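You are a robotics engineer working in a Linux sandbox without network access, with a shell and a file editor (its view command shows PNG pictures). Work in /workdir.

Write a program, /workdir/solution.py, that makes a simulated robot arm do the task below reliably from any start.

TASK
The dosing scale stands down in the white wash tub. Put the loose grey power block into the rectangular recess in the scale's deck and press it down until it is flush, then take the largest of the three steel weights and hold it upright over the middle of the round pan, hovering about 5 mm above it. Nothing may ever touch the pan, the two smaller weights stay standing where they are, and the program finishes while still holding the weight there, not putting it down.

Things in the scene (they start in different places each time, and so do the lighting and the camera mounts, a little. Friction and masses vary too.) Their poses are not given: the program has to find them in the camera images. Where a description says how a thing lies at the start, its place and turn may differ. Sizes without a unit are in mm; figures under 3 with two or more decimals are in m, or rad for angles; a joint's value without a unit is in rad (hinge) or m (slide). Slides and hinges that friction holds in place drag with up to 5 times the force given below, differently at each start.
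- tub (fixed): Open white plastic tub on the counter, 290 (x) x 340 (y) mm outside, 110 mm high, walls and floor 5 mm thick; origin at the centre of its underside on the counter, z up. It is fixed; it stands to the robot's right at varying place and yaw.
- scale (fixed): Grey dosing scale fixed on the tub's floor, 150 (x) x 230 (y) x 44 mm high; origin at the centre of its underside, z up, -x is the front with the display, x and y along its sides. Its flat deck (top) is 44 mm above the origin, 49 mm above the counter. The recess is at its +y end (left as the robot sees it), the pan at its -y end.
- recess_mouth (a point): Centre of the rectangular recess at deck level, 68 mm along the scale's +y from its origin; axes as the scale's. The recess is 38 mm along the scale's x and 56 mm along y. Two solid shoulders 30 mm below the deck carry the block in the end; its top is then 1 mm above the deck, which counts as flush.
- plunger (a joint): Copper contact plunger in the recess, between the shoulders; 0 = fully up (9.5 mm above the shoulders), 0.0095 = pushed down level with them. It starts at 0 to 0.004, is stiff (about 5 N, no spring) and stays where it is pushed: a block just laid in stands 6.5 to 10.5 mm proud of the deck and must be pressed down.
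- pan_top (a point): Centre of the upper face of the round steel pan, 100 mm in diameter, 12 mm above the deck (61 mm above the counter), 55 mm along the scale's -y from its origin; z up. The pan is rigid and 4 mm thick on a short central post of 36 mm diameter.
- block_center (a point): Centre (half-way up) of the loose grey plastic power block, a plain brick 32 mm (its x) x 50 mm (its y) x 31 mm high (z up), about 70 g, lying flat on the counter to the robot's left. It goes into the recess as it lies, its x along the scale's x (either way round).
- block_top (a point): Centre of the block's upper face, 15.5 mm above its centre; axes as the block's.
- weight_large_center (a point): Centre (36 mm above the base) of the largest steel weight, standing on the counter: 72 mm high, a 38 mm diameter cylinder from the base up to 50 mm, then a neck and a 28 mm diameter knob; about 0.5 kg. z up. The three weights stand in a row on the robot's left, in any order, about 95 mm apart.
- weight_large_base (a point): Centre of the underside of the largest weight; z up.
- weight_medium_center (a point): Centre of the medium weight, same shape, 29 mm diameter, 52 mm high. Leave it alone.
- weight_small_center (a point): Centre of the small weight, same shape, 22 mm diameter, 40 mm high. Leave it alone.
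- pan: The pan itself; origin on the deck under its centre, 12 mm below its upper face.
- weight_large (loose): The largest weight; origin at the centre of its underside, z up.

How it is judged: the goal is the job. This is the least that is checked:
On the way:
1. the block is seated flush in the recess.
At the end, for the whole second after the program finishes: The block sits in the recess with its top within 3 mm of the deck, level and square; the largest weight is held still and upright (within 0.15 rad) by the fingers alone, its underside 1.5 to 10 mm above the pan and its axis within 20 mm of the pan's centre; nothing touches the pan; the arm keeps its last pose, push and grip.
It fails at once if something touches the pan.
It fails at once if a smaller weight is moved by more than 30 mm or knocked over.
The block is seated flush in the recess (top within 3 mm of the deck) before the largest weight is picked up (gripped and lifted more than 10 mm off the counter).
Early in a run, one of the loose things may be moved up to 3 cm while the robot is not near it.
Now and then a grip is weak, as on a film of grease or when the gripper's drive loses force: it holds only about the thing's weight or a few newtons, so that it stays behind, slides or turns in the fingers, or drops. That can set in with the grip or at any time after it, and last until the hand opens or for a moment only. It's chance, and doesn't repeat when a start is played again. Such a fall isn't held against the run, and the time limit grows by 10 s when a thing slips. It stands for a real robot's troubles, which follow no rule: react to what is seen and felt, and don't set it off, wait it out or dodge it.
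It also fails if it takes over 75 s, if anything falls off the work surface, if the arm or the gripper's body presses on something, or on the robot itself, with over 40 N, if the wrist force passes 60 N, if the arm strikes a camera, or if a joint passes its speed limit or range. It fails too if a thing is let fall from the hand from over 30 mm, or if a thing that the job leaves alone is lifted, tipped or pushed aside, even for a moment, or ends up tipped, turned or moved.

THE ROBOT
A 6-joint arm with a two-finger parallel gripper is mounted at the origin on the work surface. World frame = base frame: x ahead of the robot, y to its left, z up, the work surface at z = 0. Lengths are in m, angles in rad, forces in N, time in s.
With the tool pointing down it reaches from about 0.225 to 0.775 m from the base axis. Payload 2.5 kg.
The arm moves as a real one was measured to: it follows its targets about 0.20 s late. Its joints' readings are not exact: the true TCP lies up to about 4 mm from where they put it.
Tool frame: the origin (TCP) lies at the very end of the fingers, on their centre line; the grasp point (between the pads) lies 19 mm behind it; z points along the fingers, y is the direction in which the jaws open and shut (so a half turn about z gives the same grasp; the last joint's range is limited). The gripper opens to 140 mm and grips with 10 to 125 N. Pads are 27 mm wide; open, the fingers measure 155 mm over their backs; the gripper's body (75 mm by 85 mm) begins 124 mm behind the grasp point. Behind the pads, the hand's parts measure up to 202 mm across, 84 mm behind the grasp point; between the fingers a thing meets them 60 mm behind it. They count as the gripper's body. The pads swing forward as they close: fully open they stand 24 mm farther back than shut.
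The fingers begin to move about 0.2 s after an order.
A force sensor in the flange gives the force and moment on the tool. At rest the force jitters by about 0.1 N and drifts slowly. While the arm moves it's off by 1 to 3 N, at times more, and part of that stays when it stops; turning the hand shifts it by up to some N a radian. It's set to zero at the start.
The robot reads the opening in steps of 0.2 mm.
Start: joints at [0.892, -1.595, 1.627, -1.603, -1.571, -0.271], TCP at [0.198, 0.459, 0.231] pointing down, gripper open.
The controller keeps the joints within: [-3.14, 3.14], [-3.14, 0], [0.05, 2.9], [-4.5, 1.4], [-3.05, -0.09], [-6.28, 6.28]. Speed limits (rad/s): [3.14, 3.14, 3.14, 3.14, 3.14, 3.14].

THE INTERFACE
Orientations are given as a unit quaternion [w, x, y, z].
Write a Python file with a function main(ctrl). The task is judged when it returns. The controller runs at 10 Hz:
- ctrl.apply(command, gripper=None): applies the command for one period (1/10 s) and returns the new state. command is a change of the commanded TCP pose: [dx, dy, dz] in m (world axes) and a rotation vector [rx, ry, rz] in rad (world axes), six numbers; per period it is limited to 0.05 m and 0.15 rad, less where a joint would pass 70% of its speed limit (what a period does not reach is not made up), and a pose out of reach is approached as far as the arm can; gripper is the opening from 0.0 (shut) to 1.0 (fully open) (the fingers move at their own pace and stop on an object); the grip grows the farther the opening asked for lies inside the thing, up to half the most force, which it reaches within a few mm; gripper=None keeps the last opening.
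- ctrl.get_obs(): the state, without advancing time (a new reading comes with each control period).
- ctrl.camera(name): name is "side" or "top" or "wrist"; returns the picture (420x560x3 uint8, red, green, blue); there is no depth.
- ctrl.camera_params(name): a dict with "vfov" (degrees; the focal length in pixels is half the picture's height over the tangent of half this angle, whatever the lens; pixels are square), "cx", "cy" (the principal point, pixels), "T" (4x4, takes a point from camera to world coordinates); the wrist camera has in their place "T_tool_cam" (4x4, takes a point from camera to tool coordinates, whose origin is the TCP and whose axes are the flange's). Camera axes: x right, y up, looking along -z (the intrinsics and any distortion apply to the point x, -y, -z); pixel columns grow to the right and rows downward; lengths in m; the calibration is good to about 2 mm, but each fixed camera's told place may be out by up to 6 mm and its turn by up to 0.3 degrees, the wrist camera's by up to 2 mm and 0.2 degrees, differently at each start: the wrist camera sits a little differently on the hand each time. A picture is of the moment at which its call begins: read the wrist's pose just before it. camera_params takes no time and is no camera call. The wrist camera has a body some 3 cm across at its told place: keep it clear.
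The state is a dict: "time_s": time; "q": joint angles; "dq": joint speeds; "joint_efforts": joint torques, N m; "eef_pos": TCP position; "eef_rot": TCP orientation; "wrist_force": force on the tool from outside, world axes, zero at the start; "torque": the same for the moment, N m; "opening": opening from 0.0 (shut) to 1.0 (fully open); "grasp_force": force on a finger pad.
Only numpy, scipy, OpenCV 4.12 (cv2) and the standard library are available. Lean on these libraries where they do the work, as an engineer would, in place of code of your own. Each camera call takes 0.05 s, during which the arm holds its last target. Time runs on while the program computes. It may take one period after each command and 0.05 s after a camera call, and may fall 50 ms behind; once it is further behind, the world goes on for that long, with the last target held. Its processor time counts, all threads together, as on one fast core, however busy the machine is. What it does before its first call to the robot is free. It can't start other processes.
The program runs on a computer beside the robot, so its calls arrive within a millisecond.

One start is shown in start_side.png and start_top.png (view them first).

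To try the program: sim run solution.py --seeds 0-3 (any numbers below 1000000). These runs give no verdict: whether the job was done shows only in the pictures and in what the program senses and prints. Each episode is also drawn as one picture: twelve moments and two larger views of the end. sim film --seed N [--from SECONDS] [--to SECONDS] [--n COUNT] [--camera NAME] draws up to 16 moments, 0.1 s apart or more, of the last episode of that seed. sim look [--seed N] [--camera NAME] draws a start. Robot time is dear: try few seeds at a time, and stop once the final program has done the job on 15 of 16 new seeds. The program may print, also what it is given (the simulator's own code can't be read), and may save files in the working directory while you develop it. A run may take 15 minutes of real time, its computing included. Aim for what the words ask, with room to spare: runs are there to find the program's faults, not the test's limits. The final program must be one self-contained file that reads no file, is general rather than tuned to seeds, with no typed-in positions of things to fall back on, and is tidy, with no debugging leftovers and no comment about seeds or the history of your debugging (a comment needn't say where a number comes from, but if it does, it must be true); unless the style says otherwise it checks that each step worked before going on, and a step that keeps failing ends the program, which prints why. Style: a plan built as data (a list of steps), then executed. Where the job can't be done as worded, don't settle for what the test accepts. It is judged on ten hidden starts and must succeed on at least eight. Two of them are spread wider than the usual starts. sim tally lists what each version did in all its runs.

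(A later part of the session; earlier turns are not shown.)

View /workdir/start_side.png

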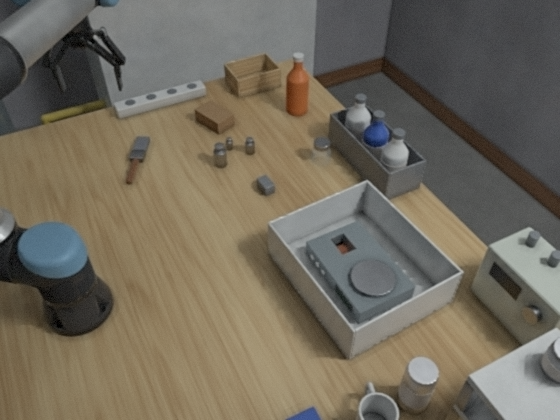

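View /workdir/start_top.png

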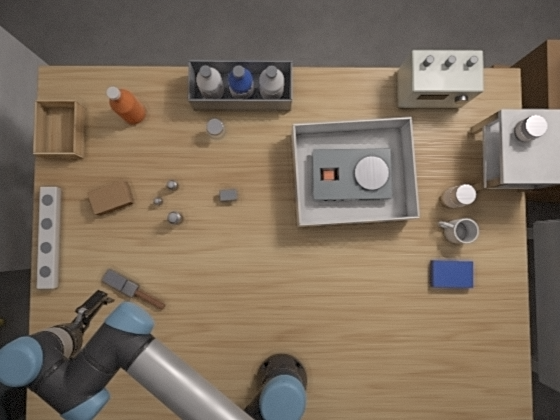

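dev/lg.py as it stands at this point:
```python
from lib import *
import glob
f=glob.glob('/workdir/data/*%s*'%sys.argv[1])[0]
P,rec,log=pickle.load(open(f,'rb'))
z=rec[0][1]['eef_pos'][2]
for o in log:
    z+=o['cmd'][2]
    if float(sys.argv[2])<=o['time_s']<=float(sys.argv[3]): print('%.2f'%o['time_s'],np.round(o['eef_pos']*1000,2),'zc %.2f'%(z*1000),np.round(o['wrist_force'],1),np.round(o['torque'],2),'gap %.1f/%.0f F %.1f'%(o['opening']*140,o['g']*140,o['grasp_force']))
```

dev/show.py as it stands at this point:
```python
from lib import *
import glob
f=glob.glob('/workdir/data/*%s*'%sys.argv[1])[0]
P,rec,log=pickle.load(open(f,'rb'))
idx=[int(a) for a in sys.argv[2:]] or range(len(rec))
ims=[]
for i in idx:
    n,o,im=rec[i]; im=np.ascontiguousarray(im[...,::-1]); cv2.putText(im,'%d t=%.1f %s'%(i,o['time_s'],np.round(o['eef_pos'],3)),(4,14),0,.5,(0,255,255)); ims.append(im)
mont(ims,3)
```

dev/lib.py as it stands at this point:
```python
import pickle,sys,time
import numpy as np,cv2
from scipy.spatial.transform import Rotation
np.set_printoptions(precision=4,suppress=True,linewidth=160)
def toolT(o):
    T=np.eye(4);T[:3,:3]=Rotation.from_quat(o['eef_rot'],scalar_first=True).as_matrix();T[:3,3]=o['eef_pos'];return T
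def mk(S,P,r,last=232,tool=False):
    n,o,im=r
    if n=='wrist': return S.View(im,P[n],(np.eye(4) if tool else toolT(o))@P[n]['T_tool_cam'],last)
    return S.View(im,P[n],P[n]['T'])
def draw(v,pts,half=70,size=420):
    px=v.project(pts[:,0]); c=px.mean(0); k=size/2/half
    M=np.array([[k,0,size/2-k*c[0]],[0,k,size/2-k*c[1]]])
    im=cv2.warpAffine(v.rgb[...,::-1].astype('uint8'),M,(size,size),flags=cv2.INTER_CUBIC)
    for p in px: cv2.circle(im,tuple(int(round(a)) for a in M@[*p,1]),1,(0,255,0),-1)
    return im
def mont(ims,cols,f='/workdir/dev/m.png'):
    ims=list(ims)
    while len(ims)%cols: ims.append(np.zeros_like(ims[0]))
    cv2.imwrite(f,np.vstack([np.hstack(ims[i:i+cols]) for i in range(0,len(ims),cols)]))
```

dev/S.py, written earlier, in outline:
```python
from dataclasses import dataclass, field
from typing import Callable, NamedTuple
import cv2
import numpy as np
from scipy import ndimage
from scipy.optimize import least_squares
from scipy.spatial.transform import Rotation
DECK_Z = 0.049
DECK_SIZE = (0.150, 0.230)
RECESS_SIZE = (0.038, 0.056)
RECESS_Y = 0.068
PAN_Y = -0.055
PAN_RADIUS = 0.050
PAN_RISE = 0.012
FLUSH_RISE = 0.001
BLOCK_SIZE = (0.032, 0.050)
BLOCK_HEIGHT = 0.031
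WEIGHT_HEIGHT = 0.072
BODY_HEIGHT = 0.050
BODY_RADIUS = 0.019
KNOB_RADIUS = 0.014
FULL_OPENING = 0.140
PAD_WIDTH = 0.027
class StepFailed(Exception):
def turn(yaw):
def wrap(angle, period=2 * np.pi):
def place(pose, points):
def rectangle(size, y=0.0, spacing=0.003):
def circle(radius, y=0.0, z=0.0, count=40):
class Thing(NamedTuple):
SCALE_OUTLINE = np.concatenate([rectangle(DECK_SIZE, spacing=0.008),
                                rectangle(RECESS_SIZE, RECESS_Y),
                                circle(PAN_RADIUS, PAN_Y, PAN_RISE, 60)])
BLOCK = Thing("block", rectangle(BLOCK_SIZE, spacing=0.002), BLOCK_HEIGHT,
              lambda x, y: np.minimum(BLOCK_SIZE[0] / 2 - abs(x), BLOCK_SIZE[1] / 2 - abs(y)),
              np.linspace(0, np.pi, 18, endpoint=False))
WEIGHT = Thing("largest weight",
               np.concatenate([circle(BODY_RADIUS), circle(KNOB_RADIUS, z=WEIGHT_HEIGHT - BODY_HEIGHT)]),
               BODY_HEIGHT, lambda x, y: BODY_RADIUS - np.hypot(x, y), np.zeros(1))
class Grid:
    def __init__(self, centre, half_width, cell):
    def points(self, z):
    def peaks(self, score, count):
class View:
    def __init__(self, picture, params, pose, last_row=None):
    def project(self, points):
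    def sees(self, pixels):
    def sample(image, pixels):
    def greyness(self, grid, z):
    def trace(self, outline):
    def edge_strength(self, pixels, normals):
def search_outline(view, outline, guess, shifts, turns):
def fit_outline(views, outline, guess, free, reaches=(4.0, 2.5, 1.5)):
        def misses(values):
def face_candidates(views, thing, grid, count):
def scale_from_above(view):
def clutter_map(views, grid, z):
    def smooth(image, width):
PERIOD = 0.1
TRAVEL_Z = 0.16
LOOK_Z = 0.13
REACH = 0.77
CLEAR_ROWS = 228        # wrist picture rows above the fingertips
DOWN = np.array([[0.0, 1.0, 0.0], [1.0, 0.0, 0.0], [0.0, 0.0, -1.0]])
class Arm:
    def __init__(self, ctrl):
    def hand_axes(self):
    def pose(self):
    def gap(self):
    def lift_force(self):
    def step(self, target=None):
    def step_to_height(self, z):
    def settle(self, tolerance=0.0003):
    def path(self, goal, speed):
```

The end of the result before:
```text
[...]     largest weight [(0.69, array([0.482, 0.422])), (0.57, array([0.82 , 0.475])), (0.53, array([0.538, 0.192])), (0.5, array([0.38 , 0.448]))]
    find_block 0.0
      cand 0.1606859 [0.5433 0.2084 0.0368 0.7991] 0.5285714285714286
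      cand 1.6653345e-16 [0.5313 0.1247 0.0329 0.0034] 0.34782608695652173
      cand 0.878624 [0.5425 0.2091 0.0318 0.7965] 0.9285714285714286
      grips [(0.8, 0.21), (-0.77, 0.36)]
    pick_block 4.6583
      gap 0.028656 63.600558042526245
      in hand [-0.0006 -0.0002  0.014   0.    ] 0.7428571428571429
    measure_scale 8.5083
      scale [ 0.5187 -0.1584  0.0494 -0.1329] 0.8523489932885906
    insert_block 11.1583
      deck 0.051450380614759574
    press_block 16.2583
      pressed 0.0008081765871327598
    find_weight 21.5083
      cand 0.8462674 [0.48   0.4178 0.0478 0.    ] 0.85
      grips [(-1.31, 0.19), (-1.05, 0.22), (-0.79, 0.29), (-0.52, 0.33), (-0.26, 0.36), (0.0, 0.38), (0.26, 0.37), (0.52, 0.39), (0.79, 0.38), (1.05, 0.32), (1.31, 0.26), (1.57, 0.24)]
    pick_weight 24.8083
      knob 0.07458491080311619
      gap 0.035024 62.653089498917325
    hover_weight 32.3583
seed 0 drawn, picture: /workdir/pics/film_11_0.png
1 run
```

```bash
cd /workdir/dev; python3 lg.py e42cea 13 20.8;echo;python3 lg.py e42cea 26.5 33;  python3 show.py e42cea 4 5 6 7 8 9 10 13 14 15 16 17 
```

View /workdir/dev/m.png

```text
13.01 [528.35 -90.8   72.55] zc 72.42 [-2.2 -0.  -0.2] [-0.    0.07  0.01] gap 28.7/10 F 63.0
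13.16 [528.38 -90.82  72.35] zc 70.96 [-2.4  0.  -0.2] [-0.    0.07  0.01] gap 28.7/10 F 63.0
13.26 [528.4  -90.82  71.7 ] zc 69.50 [-2.4  0.1 -0.4] [-0.01  0.08  0.02] gap 28.7/10 F 63.0
13.36 [528.36 -90.78  70.5 ] zc 68.04 [-2.7  0.2 -0.3] [-0.01  0.08  0.01] gap 28.7/10 F 63.0
13.46 [528.38 -90.81  69.23] zc 66.58 [-2.9  0.4 -0.3] [0.01 0.09 0.01] gap 28.7/10 F 63.0
13.56 [528.34 -90.82  67.75] zc 65.11 [-2.8  0.2 -0.3] [-0.01  0.07  0.01] gap 28.7/10 F 63.0
13.66 [528.34 -90.81  66.29] zc 63.65 [-2.5 -0.1 -0.4] [-0.02  0.08  0.01] gap 28.7/10 F 63.0
13.76 [528.36 -90.8   64.86] zc 62.19 [-2.4  0.2 -0.5] [-0.    0.07  0.  ] gap 28.7/10 F 63.0
13.86 [528.35 -90.81  63.39] zc 60.73 [-2.8  0.1 -0.3] [0.   0.09 0.01] gap 28.7/10 F 63.0
13.96 [528.34 -90.8   61.92] zc 59.27 [-3.3  0.3  0.1] [-0.01  0.1   0.01] gap 28.7/10 F 63.0
14.06 [528.36 -90.79  60.49] zc 57.81 [-2.7  0.6 -0.3] [-0.    0.07  0.  ] gap 28.7/10 F 63.0
14.16 [528.36 -90.82  59.04] zc 56.34 [-2.6  0.4 -0.3] [-0.    0.08  0.  ] gap 28.7/10 F 63.0
14.26 [528.36 -90.82  57.58] zc 54.88 [-2.7  0.2 -0.5] [ 0.01  0.08 -0.  ] gap 28.7/10 F 63.0
14.36 [528.37 -90.8   56.11] zc 53.42 [-2.7  0.1 -0.5] [-0.01  0.07  0.01] gap 28.7/10 F 63.0
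14.46 [528.35 -90.79  54.72] zc 53.42 [-2.5 -0.1 -0.6] [-0.    0.08  0.01] gap 28.7/10 F 63.0
14.56 [528.32 -90.74  53.89] zc 53.42 [-2.6 -0.1 -0.3] [-0.01  0.07  0.01] gap 28.7/10 F 63.0
14.66 [528.32 -90.81  53.55] zc 53.42 [-2.8  0.1 -0.6] [-0.01  0.08  0.02] gap 28.7/10 F 63.0
14.76 [528.36 -90.77  53.42] zc 52.95 [-2.5  0.1 -0.6] [-0.01  0.08  0.  ] gap 28.7/10 F 63.0
14.86 [528.36 -90.8   53.19] zc 52.47 [-2.7 -0.  -0.5] [-0.01  0.08  0.01] gap 28.7/10 F 63.0
14.96 [528.35 -90.82  52.79] zc 51.99 [-2.6  0.3 -0.4] [-0.    0.07  0.01] gap 28.7/10 F 63.0
15.06 [528.35 -90.81  52.34] zc 51.52 [-2.6  0.5 -0.4] [-0.01  0.08  0.01] gap 28.7/10 F 63.0
15.16 [528.33 -90.78  51.85] zc 51.04 [-2.8  0.2 -0.5] [-0.01  0.08  0.  ] gap 28.7/10 F 63.0
15.26 [528.35 -90.81  51.44] zc 50.56 [-3.5  0.3  2.9] [0.09 0.28 0.02] gap 28.7/10 F 65.4
15.36 [528.47 -90.86  51.36] zc 51.44 [-6.1  1.2  7.8] [0.42 1.16 0.02] gap 28.7/10 F 69.4
15.46 [528.43 -90.8   51.45] zc 51.44 [-4.4  0.8  4. ] [0.21 0.68 0.03] gap 28.7/10 F 66.4
15.56 [528.39 -90.83  51.45] zc 51.44 [-3.8  0.1  1.9] [0.1  0.38 0.02] gap 28.7/10 F 64.8
15.66 [528.38 -90.81  51.5 ] zc 52.45 [-2.6  0.  -0.5] [-0.    0.11  0.02] gap 28.7/10 F 63.3
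15.76 [528.4  -90.81  51.91] zc 52.45 [-2.2  0.2 -0.3] [-0.01  0.06  0.01] gap 28.7/42 F 63.0
15.86 [528.37 -90.81  52.17] zc 52.45 [-2.7  0.1 -0.6] [-0.01  0.08  0.01] gap 28.7/42 F 63.0
15.96 [528.41 -90.81  52.37] zc 52.45 [-2.7  0.3  0.1] [-0.01  0.07  0.02] gap 42.0/42 F 0.0
16.06 [528.33 -90.8   52.67] zc 57.38 [-2.4  0.2 -0.4] [-0.    0.07  0.  ] gap 42.0/42 F 0.0
16.16 [528.3  -90.77  55.1 ] zc 66.52 [-2.6  0.4 -0.8] [-0.01  0.08  0.01] gap 42.0/42 F 0.0
16.26 [528.35 -90.8   60.59] zc 71.45 [-2.5  0.1 -0.3] [0.01 0.09 0.02] gap 42.0/42 F 0.0
16.41 [528.53 -90.89  68.19] zc 71.45 [-2.8  0.   0.1] [-0.01  0.07  0.01] gap 42.0/0 F 0.0
16.51 [528.49 -90.87  70.23] zc 71.45 [-2.3  0.5 -0.2] [-0.    0.07  0.02] gap 42.0/0 F 0.0
16.61 [528.42 -90.83  71.01] zc 71.45 [-2.3  0.4 -0.5] [-0.01  0.07  0.01] gap 19.7/0 F 0.0
16.71 [528.43 -90.82  71.29] zc 71.45 [-2.3  0.5 -0.2] [-0.    0.07  0.01] gap 0.2/0 F 0.0
16.81 [528.45 -90.84  71.26] zc 67.95 [-2.7  0.6 -0.2] [-0.    0.07  0.02] gap 0.0/0 F 0.0
16.91 [528.48 -90.95  69.73] zc 64.45 [-2.2  0.   0.1] [-0.01  0.07  0.01] gap 0.0/0 F 0.0
17.01 [528.4  -90.94  67.19] zc 64.45 [-2.4 -0.2  0. ] [-0.01  0.08  0.01] gap 0.0/0 F 0.0
17.11 [528.34 -91.02  65.56] zc 64.45 [-2.6  0.4  0.6] [-0.    0.07  0.01] gap 0.0/0 F 0.0
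17.21 [528.37 -91.04  64.92] zc 64.45 [-2.4  0.3 -0. ] [-0.01  0.08  0.01] gap 0.0/0 F 0.0
17.31 [528.37 -91.08  64.64] zc 64.45 [-2.8  0.2  0.1] [0.   0.08 0.01] gap 0.0/0 F 0.0
17.41 [528.38 -91.06  64.52] zc 63.97 [-2.4  0.2  0.1] [-0.01  0.08  0.01] gap 0.0/0 F 0.0
17.51 [528.37 -91.05  64.25] zc 63.48 [-2.6 -0.3  0.1] [-0.02  0.07  0.  ] gap 0.0/0 F 0.0
17.61 [528.37 -91.06  63.87] zc 63.00 [-2.9  0.4  0. ] [-0.01  0.08  0.01] gap 0.0/0 F 0.0
17.71 [528.39 -91.    63.42] zc 62.51 [-3.  -0.  -0.1] [-0.01  0.07  0.  ] gap 0.0/0 F 0.0
17.81 [528.37 -91.03  62.96] zc 62.03 [-2.8  0.3 -0.1] [-0.    0.09  0.  ] gap 0.0/0 F 0.0
17.91 [528.36 -91.04  62.45] zc 61.54 [-2.8  0.4 -0.1] [-0.    0.09  0.01] gap 0.0/0 F 0.0
18.01 [528.38 -91.05  61.97] zc 61.06 [-2.6  0.2  0.3] [-0.    0.08  0.01] gap 0.0/0 F 0.0
18.11 [528.37 -91.07  61.48] zc 60.57 [-2.5  0.3  0.2] [-0.01  0.07  0.01] gap 0.0/0 F 0.0
18.21 [528.37 -91.06  61.  ] zc 60.09 [-2.9  0.3  0. ] [-0.    0.08  0.01] gap 0.0/0 F 0.0
18.31 [528.35 -91.04  60.51] zc 59.60 [-2.6 -0.1  0.4] [-0.02  0.08  0.  ] gap 0.0/0 F 0.0
18.41 [528.37 -91.05  60.06] zc 59.12 [-2.5 -0.   0.3] [-0.02  0.07  0.01] gap 0.0/0 F 0.0
18.51 [528.39 -91.06  59.58] zc 58.63 [-2.6  0.2  0.4] [-0.01  0.09  0.01] gap 0.0/0 F 0.0
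18.61 [528.38 -91.04  59.07] zc 58.15 [-2.8  0.1  2.3] [0.05 0.06 0.  ] gap 0.0/0 F 1.2
18.71 [528.58 -91.11  58.95] zc 57.66 [-4.5  1.2  9.2] [0.35 0.73 0.02] gap -0.0/0 F 4.4
18.81 [528.75 -91.17  58.74] zc 57.18 [-4.7  1.3 10.4] [0.38 0.83 0.01] gap -0.0/0 F 5.0
18.91 [528.72 -91.16  58.23] zc 56.69 [-4.5  1.  10.1] [0.38 0.83 0.  ] gap -0.0/0 F 5.0
19.01 [528.76 -91.22  57.8 ] zc 56.21 [-4.8  1.   9.9] [0.38 0.84 0.01] gap -0.0/0 F 5.0
19.11 [528.76 -91.18  57.32] zc 55.72 [-4.5  0.9 10.3] [0.39 0.83 0.01] gap -0.0/0 F 5.0
19.21 [528.76 -91.16  56.85] zc 55.24 [-4.7  1.2 10. ] [0.39 0.83 0.  ] gap -0.0/0 F 5.0
19.31 [528.74 -91.18  56.35] zc 54.75 [-4.8  1.2 10. ] [0.39 0.82 0.01] gap -0.0/0 F 5.0
19.41 [528.77 -91.17  55.87] zc 54.27 [-4.9  1.2 10.1] [0.39 0.82 0.01] gap -0.0/0 F 5.0
19.51 [528.76 -91.19  55.39] zc 53.78 [-4.6  1.1 10.1] [0.38 0.83 0.01] gap -0.0/0 F 5.0
19.61 [528.76 -91.17  54.87] zc 53.30 [-4.5  1.5 10. ] [ 0.39  0.83 -0.  ] gap -0.0/0 F 5.0
19.71 [528.76 -91.19  54.43] zc 52.81 [-4.8  1.4 10.6] [0.39 0.81 0.  ] gap -0.0/0 F 5.0
19.81 [528.74 -91.16  53.88] zc 52.33 [-4.3  1.3 10.2] [0.37 0.82 0.01] gap -0.0/0 F 5.0
19.91 [528.74 -91.19  53.43] zc 51.84 [-4.6  1.2 10.2] [0.39 0.81 0.01] gap -0.0/0 F 5.0
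20.01 [528.76 -91.19  52.97] zc 51.36 [-4.8  1.4 10.2] [0.38 0.82 0.01] gap -0.0/0 F 5.0
20.11 [528.77 -91.18  52.46] zc 50.87 [-4.4  1.2 10.4] [0.39 0.82 0.  ] gap -0.0/0 F 5.0
20.21 [528.84 -91.21  52.15] zc 50.39 [-7.   2.4 17.1] [ 0.71  1.67 -0.  ] gap -0.0/0 F 8.4
20.31 [528.92 -91.23  52.05] zc 49.90 [-10.7   3.8  25.4] [1.17 2.88 0.  ] gap -0.0/0 F 12.5
20.41 [528.97 -91.26  51.97] zc 49.42 [-14.1   5.1  33.4] [ 1.61  4.07 -0.02] gap 0.0/0 F 16.5
20.51 [528.99 -91.26  51.96] zc 51.97 [-14.6   5.   34. ] [ 1.66  4.34 -0.02] gap 0.0/0 F 16.9
20.61 [528.83 -91.21  52.13] zc 51.97 [-7.5  2.2 15.7] [ 0.71  1.86 -0.01] gap 0.0/0 F 7.7
20.71 [528.73 -91.19  52.22] zc 51.97 [-3.8  1.1  7.2] [0.24 0.57 0.02] gap -0.0/0 F 3.6

26.56 [480.51 417.21  88.29] zc 79.47 [ 6.3 -4.1  0.3] [-0.15 -0.21 -0.06] gap 0.0/0 F 0.0
26.66 [480.18 417.6   83.96] zc 75.84 [ 6.1 -3.9  0.5] [-0.15 -0.21 -0.06] gap 0.0/0 F 0.0
26.76 [480.07 417.73  79.77] zc 75.84 [ 6.2 -5.1 -0.5] [-0.16 -0.22 -0.07] gap 0.0/0 F 0.0
26.86 [479.93 417.73  77.3 ] zc 75.84 [ 5.9 -4.7 -0. ] [-0.17 -0.23 -0.06] gap 0.0/0 F 0.0
26.96 [479.99 417.8   76.45] zc 75.84 [ 6.1 -4.6  0.3] [-0.15 -0.21 -0.06] gap 0.0/0 F 0.0
27.06 [479.99 417.81  76.07] zc 75.84 [ 6.3 -4.5 -0.1] [-0.15 -0.22 -0.06] gap 0.0/0 F 0.0
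27.16 [479.99 417.79  75.88] zc 75.36 [ 6.3 -4.7  0. ] [-0.16 -0.22 -0.05] gap 0.0/0 F 0.0
27.26 [479.99 417.79  75.63] zc 74.88 [ 6.5 -4.4 -0.1] [-0.15 -0.22 -0.06] gap 0.0/0 F 0.0
27.36 [480.03 417.8   75.27] zc 74.40 [ 6.2 -4.5 -0. ] [-0.16 -0.22 -0.07] gap 0.0/0 F 0.0
27.46 [480.   417.8   74.82] zc 73.92 [ 6.2 -4.6  0.1] [-0.16 -0.22 -0.06] gap 0.0/0 F 0.0
27.56 [480.06 417.86  74.49] zc 73.43 [ 5.5 -5.   3.8] [-0.3   0.08 -0.06] gap -0.0/0 F 1.8
27.66 [480.16 417.91  74.39] zc 74.49 [ 4.8 -5.1  6.5] [-0.42  0.31 -0.06] gap -0.0/0 F 3.1
27.76 [480.13 417.87  74.5 ] zc 74.49 [ 5.2 -4.9  3.6] [-0.36  0.14 -0.06] gap -0.0/0 F 1.8
27.86 [480.07 417.84  74.58] zc 74.49 [ 5.6 -4.9  2.2] [-0.28  0.01 -0.06] gap -0.0/0 F 1.1
27.96 [479.99 417.83  74.68] zc 76.54 [ 5.9 -4.7  0.5] [-0.2  -0.14 -0.06] gap -0.0/0 F 0.4
28.06 [480.01 417.79  75.56] zc 78.58 [ 6.5 -4.6  0.1] [-0.16 -0.22 -0.06] gap -0.0/0 F 0.0
28.16 [479.99 417.8   77.02] zc 78.58 [ 6.3 -4.5 -0.1] [-0.16 -0.22 -0.06] gap -0.0/54 F 0.0
28.26 [480.03 417.83  77.98] zc 78.58 [ 5.9 -4.3 -0.5] [-0.15 -0.22 -0.06] gap -0.0/54 F 0.0
28.36 [480.01 417.82  78.4 ] zc 78.58 [ 6.4 -4.4 -0. ] [-0.16 -0.22 -0.05] gap 22.3/54 F 0.0
28.46 [479.98 417.79  78.5 ] zc 78.58 [ 6.2 -4.3 -0.2] [-0.16 -0.21 -0.06] gap 47.4/54 F 0.0
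28.56 [480.01 417.82  78.61] zc 78.58 [ 6.2 -4.6 -0.1] [-0.16 -0.22 -0.06] gap 53.9/54 F 0.0
28.66 [479.95 417.76  78.69] zc 81.44 [ 6.4 -4.7 -0.3] [-0.16 -0.23 -0.06] gap 53.9/54 F 0.0
28.76 [479.93 417.81  80.14] zc 86.73 [ 6.2 -4.3 -0.3] [-0.15 -0.23 -0.06] gap 53.9/54 F 0.0
28.86 [479.96 417.78  83.28] zc 89.58 [ 6.1 -4.4 -0.1] [-0.16 -0.22 -0.06] gap 53.9/54 F 0.0
28.96 [480.05 417.9   86.45] zc 86.08 [ 6.3 -4.5  0.4] [-0.16 -0.22 -0.06] gap 53.9/54 F 0.0
29.06 [480.11 417.88  86.72] zc 82.58 [ 6.1 -4.4  0.3] [-0.16 -0.22 -0.05] gap 53.9/54 F 0.0
29.16 [480.03 417.81  84.9 ] zc 82.58 [ 6.7 -5.1  0.1] [-0.17 -0.23 -0.06] gap 53.9/54 F 0.0
29.26 [479.93 417.81  83.48] zc 82.58 [ 6.1 -4.5 -0.2] [-0.16 -0.22 -0.06] gap 53.9/54 F 0.0
29.36 [479.97 417.84  82.96] zc 82.58 [ 6.3 -4.7  0. ] [-0.16 -0.22 -0.05] gap 53.9/54 F 0.0
29.51 [480.02 417.8   82.47] zc 78.65 [ 6.  -4.3  0.2] [-0.17 -0.22 -0.06] gap 53.9/54 F 0.0
29.61 [480.05 417.83  80.7 ] zc 74.71 [ 6.2 -4.2 -0.2] [-0.16 -0.21 -0.06] gap 53.9/54 F 0.0
29.71 [480.02 417.83  77.6 ] zc 70.77 [ 6.5 -4.5 -0.1] [-0.15 -0.23 -0.06] gap 53.9/54 F 0.0
29.81 [480.06 417.8   73.99] zc 66.83 [ 6.2 -3.9  0.4] [-0.15 -0.22 -0.06] gap 53.9/54 F 0.0
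29.91 [480.01 417.83  70.16] zc 62.90 [ 6.4 -4.3 -0.3] [-0.15 -0.21 -0.07] gap 53.9/54 F 0.0
30.01 [480.02 417.81  66.26] zc 58.96 [ 6.5 -4.5  0. ] [-0.16 -0.22 -0.06] gap 53.9/54 F 0.0
30.11 [480.01 417.82  62.32] zc 55.02 [ 6.  -4.9  0.3] [-0.15 -0.23 -0.06] gap 53.9/54 F 0.0
30.21 [480.   417.84  58.42] zc 51.08 [ 6.1 -4.8  0.2] [-0.16 -0.22 -0.06] gap 53.9/54 F 0.0
30.31 [480.03 417.84  54.49] zc 47.15 [ 6.5 -4.6  0.3] [-0.15 -0.22 -0.06] gap 53.9/54 F 0.0
30.41 [480.03 417.8   50.53] zc 43.21 [ 6.6 -4.7  0.1] [-0.16 -0.22 -0.06] gap 53.9/54 F 0.0
30.51 [480.04 417.84  46.63] zc 39.27 [ 6.1 -4.6 -0. ] [-0.16 -0.21 -0.06] gap 53.9/54 F 0.0
30.61 [480.03 417.82  42.66] zc 35.33 [ 6.3 -4.7  0.2] [-0.16 -0.23 -0.06] gap 53.9/54 F 0.0
30.71 [480.02 417.85  38.73] zc 31.40 [ 6.  -4.4  0.4] [-0.15 -0.22 -0.05] gap 53.9/54 F 0.0
30.81 [480.01 417.81  34.78] zc 27.46 [ 6.  -4.5  0.5] [-0.15 -0.23 -0.05] gap 53.9/54 F 0.0
30.91 [480.01 417.83  30.86] zc 23.52 [ 6.  -4.8  0.4] [-0.16 -0.21 -0.06] gap 53.9/54 F 0.0
31.01 [479.98 417.83  26.91] zc 19.58 [ 6.4 -4.5  0.1] [-0.16 -0.22 -0.06] gap 53.9/54 F 0.0
31.11 [479.97 417.75  23.14] zc 19.58 [ 6.1 -4.7 -0.2] [-0.15 -0.22 -0.06] gap 53.9/54 F 0.0
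31.21 [479.96 417.78  20.97] zc 19.58 [ 6.2 -4.5  0. ] [-0.16 -0.23 -0.06] gap 53.9/54 F 0.0
31.31 [480.   417.75  20.1 ] zc 19.58 [ 6.7 -4.4 -0. ] [-0.16 -0.23 -0.07] gap 53.9/54 F 0.0
31.41 [479.99 417.78  19.8 ] zc 19.58 [ 6.4 -4.4  0.3] [-0.15 -0.22 -0.05] gap 53.9/10 F 0.0
31.51 [479.98 417.8   19.67] zc 19.58 [ 6.3 -4.4  0.3] [-0.17 -0.22 -0.07] gap 53.9/10 F 0.0
31.61 [480.32 418.12  20.19] zc 19.58 [10.5 -3.3  0.5] [ 0.21 -1.39 -0.06] gap 35.0/10 F 61.9
31.71 [480.37 418.08  20.2 ] zc 19.58 [ 6.5 -4.5  5. ] [ 0.   -0.29 -0.07] gap 35.0/10 F 62.7
31.86 [480.25 418.01  20.23] zc 23.47 [ 6.3 -5.1 -1.8] [-0.22 -0.3  -0.07] gap 36.2/10 F 32.7
31.96 [479.84 417.77  21.61] zc 30.70 [ 6.1 -4.1 -1.9] [ 0.01 -0.19 -0.06] gap 37.0/10 F 14.1
32.06 [479.87 417.79  25.91] zc 34.58 [ 6.  -4.1 -1. ] [-0.06 -0.19 -0.06] gap 37.0/10 F 12.8
32.16 [480.   417.81  30.39] zc 34.58 [ 6.1 -4.5 -0.5] [-0.16 -0.21 -0.07] gap 37.0/10 F 11.6
32.26 [480.02 417.81  32.95] zc 34.58 [ 6.3 -4.6 -1.2] [-0.19 -0.23 -0.07] gap 37.0/10 F 10.9
32.36 [479.99 417.78  33.92] zc 34.58 [ 6.5 -4.6 -1.3] [-0.16 -0.25 -0.07] gap 36.8/10 F 13.1
32.51 [479.9  417.73  34.59] zc 39.97 [ 6.4 -4.3 -2. ] [-0.12 -0.25 -0.06] gap 36.8/10 F 13.6
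32.61 [479.76 417.73  37.49] zc 54.18 [ 6.  -4.8 -2.1] [-0.09 -0.19 -0.07] gap 36.8/10 F 13.6
32.71 [479.79 417.7   45.89] zc 74.27 [ 6.3 -4.3 -2.2] [-0.09 -0.2  -0.07] gap 36.4/10 F 13.6
32.81 [480.07 417.95  60.6 ] zc 97.29 [ 6.4 -4.3 -2.2] [-0.06 -0.22 -0.05] gap 26.7/10 F 17.5
32.91 [480.26 417.96  79.61] zc 120.32 [ 6.5 -4.8 -0.9] [-0.17 -0.22 -0.05] gap 12.9/10 F 0.0
```

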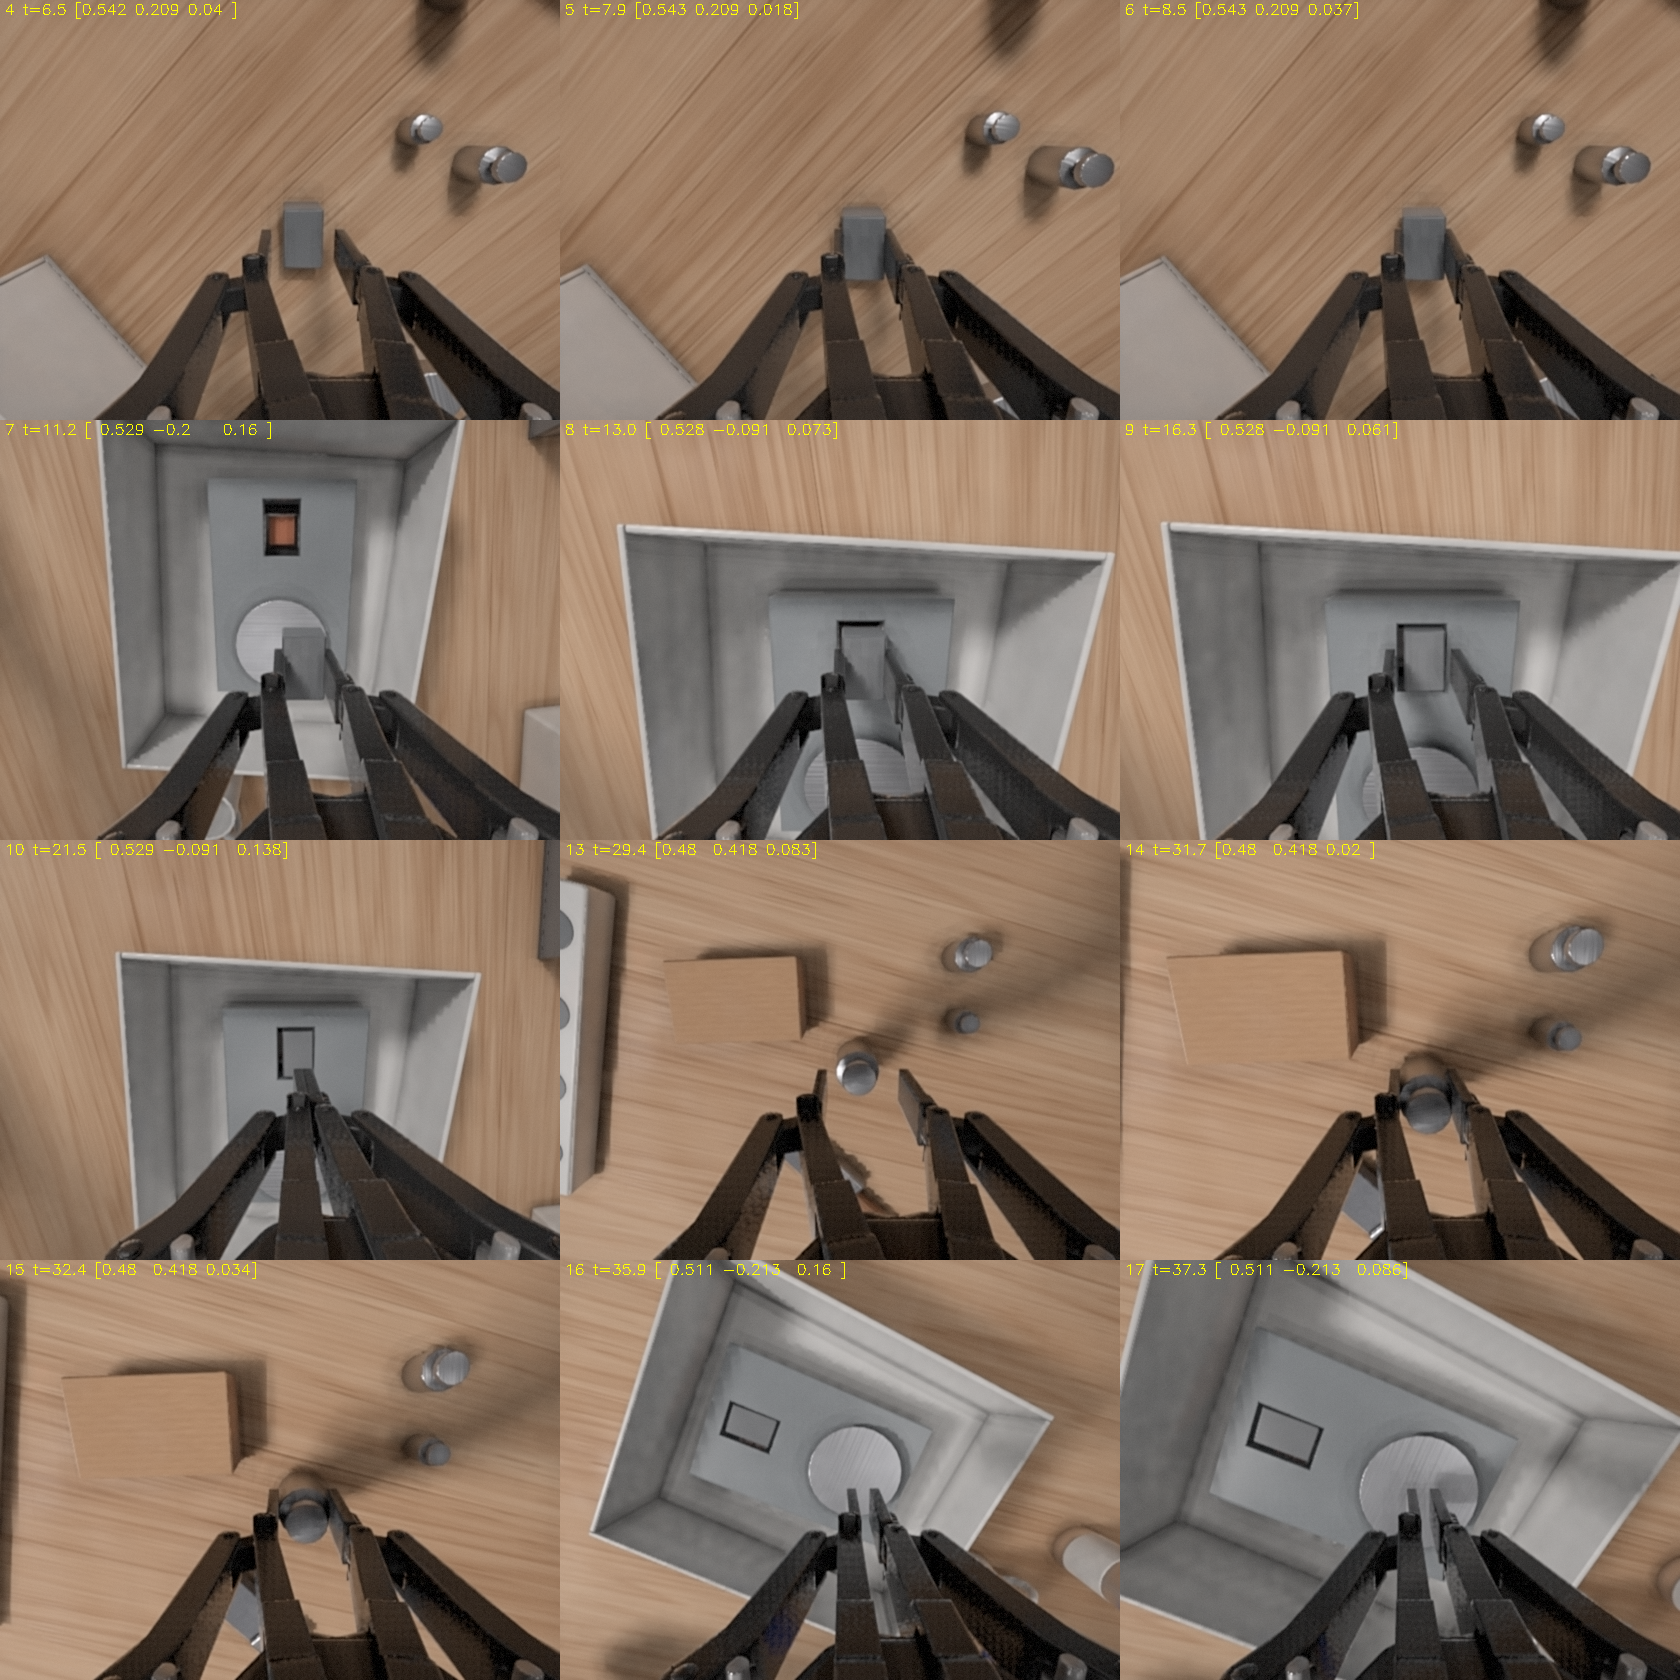

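```bash
cd /workdir/dev; cat > t2.py <<'E'
from lib import *
import S,glob
P,rec,log=pickle.load(open(glob.glob('../data/*e42cea*')[0],'rb'))
def hv(i):
    T=np.array(P['wrist']['T_tool_cam']);T[:3]=S.DOWN@T[:3]; return S.View(rec[i][2],P['wrist'],T)
ims=[]
for i,z in ((4,-.008),(5,.014),(6,.014),(7,.014),(8,.014)):
    v=hv(i);p,q=S.fit_outline([v],S.BLOCK.outline,[0,0,z,0],(0,1));print(i,p*1000,q);ims.append(draw(v,S.place(p,S.BLOCK.outline),50))
for i,z in ((13,-.030),(14,.033),(15,.033)):
    v=hv(i);s,g=S.search_outline(v,S.WEIGHT.outline,np.array([0,0,z,0]),np.arange(-.012,.0121,.001),np.zeros(1));p,q=S.fit_outline([v],S.WEIGHT.outline,g,(0,1),(2,1.5));print(i,s,p*1000,q);ims.append(draw(v,S.place(p,S.WEIGHT.outline),50))
for pair,c,z in (((2,3),(.5425,.209),.0008),((11,12),(.48,.418),-.0022)):
  vs=[mk(S,P,rec[i]) for i in pair]; g=S.Grid(c,.12,.001)
  for zz in np.arange(-.008,.009,.002): print(round(zz,3),S.clutter_map(vs,g,zz).mean().round(2),end='; ')
  print()
  m=S.clutter_map(vs,g,0.0025)
  ims.append(cv2.resize(cv2.cvtColor((m*255).astype('uint8'),cv2.COLOR_GRAY2BGR),(420,420)))
  ims.append(cv2.resize(vs[0].sample(vs[0].rgb,vs[0].project(g.points(0)))[...,::-1].astype('uint8'),(420,420)))
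mont(ims,4)
E
python3 t2.py
```

View /workdir/dev/m.png

```text
4 [ 1.8194 -0.2335 -8.      0.    ] 0.8714285714285714
5 [-0.62   -0.2288 14.      0.    ] 0.8571428571428571
6 [-0.6413 -0.2347 14.      0.    ] 0.7428571428571429
7 [-0.8309 -0.2243 14.      0.    ] 0.7571428571428571
8 [-0.7896  0.2428 14.      0.    ] 0.7285714285714285
13 0.097786844 [ -1.2754  -1.1101 -30.       0.    ] 0.625
14 0.08436002 [ 1.0485 -1.2273 33.      0.    ] 0.5
15 0.08064208 [ 0.5882  6.8113 33.      0.    ] 0.625
-0.008 0.63; -0.006 0.39; -0.004 0.18; -0.002 0.09; 0.0 0.06; 0.002 0.06; 0.004 0.06; 0.006 0.06; 0.008 0.07; 
-0.008 0.61; -0.006 0.42; -0.004 0.28; -0.002 0.22; 0.0 0.2; 0.002 0.19; 0.004 0.19; 0.006 0.19; 0.008 0.21;
```

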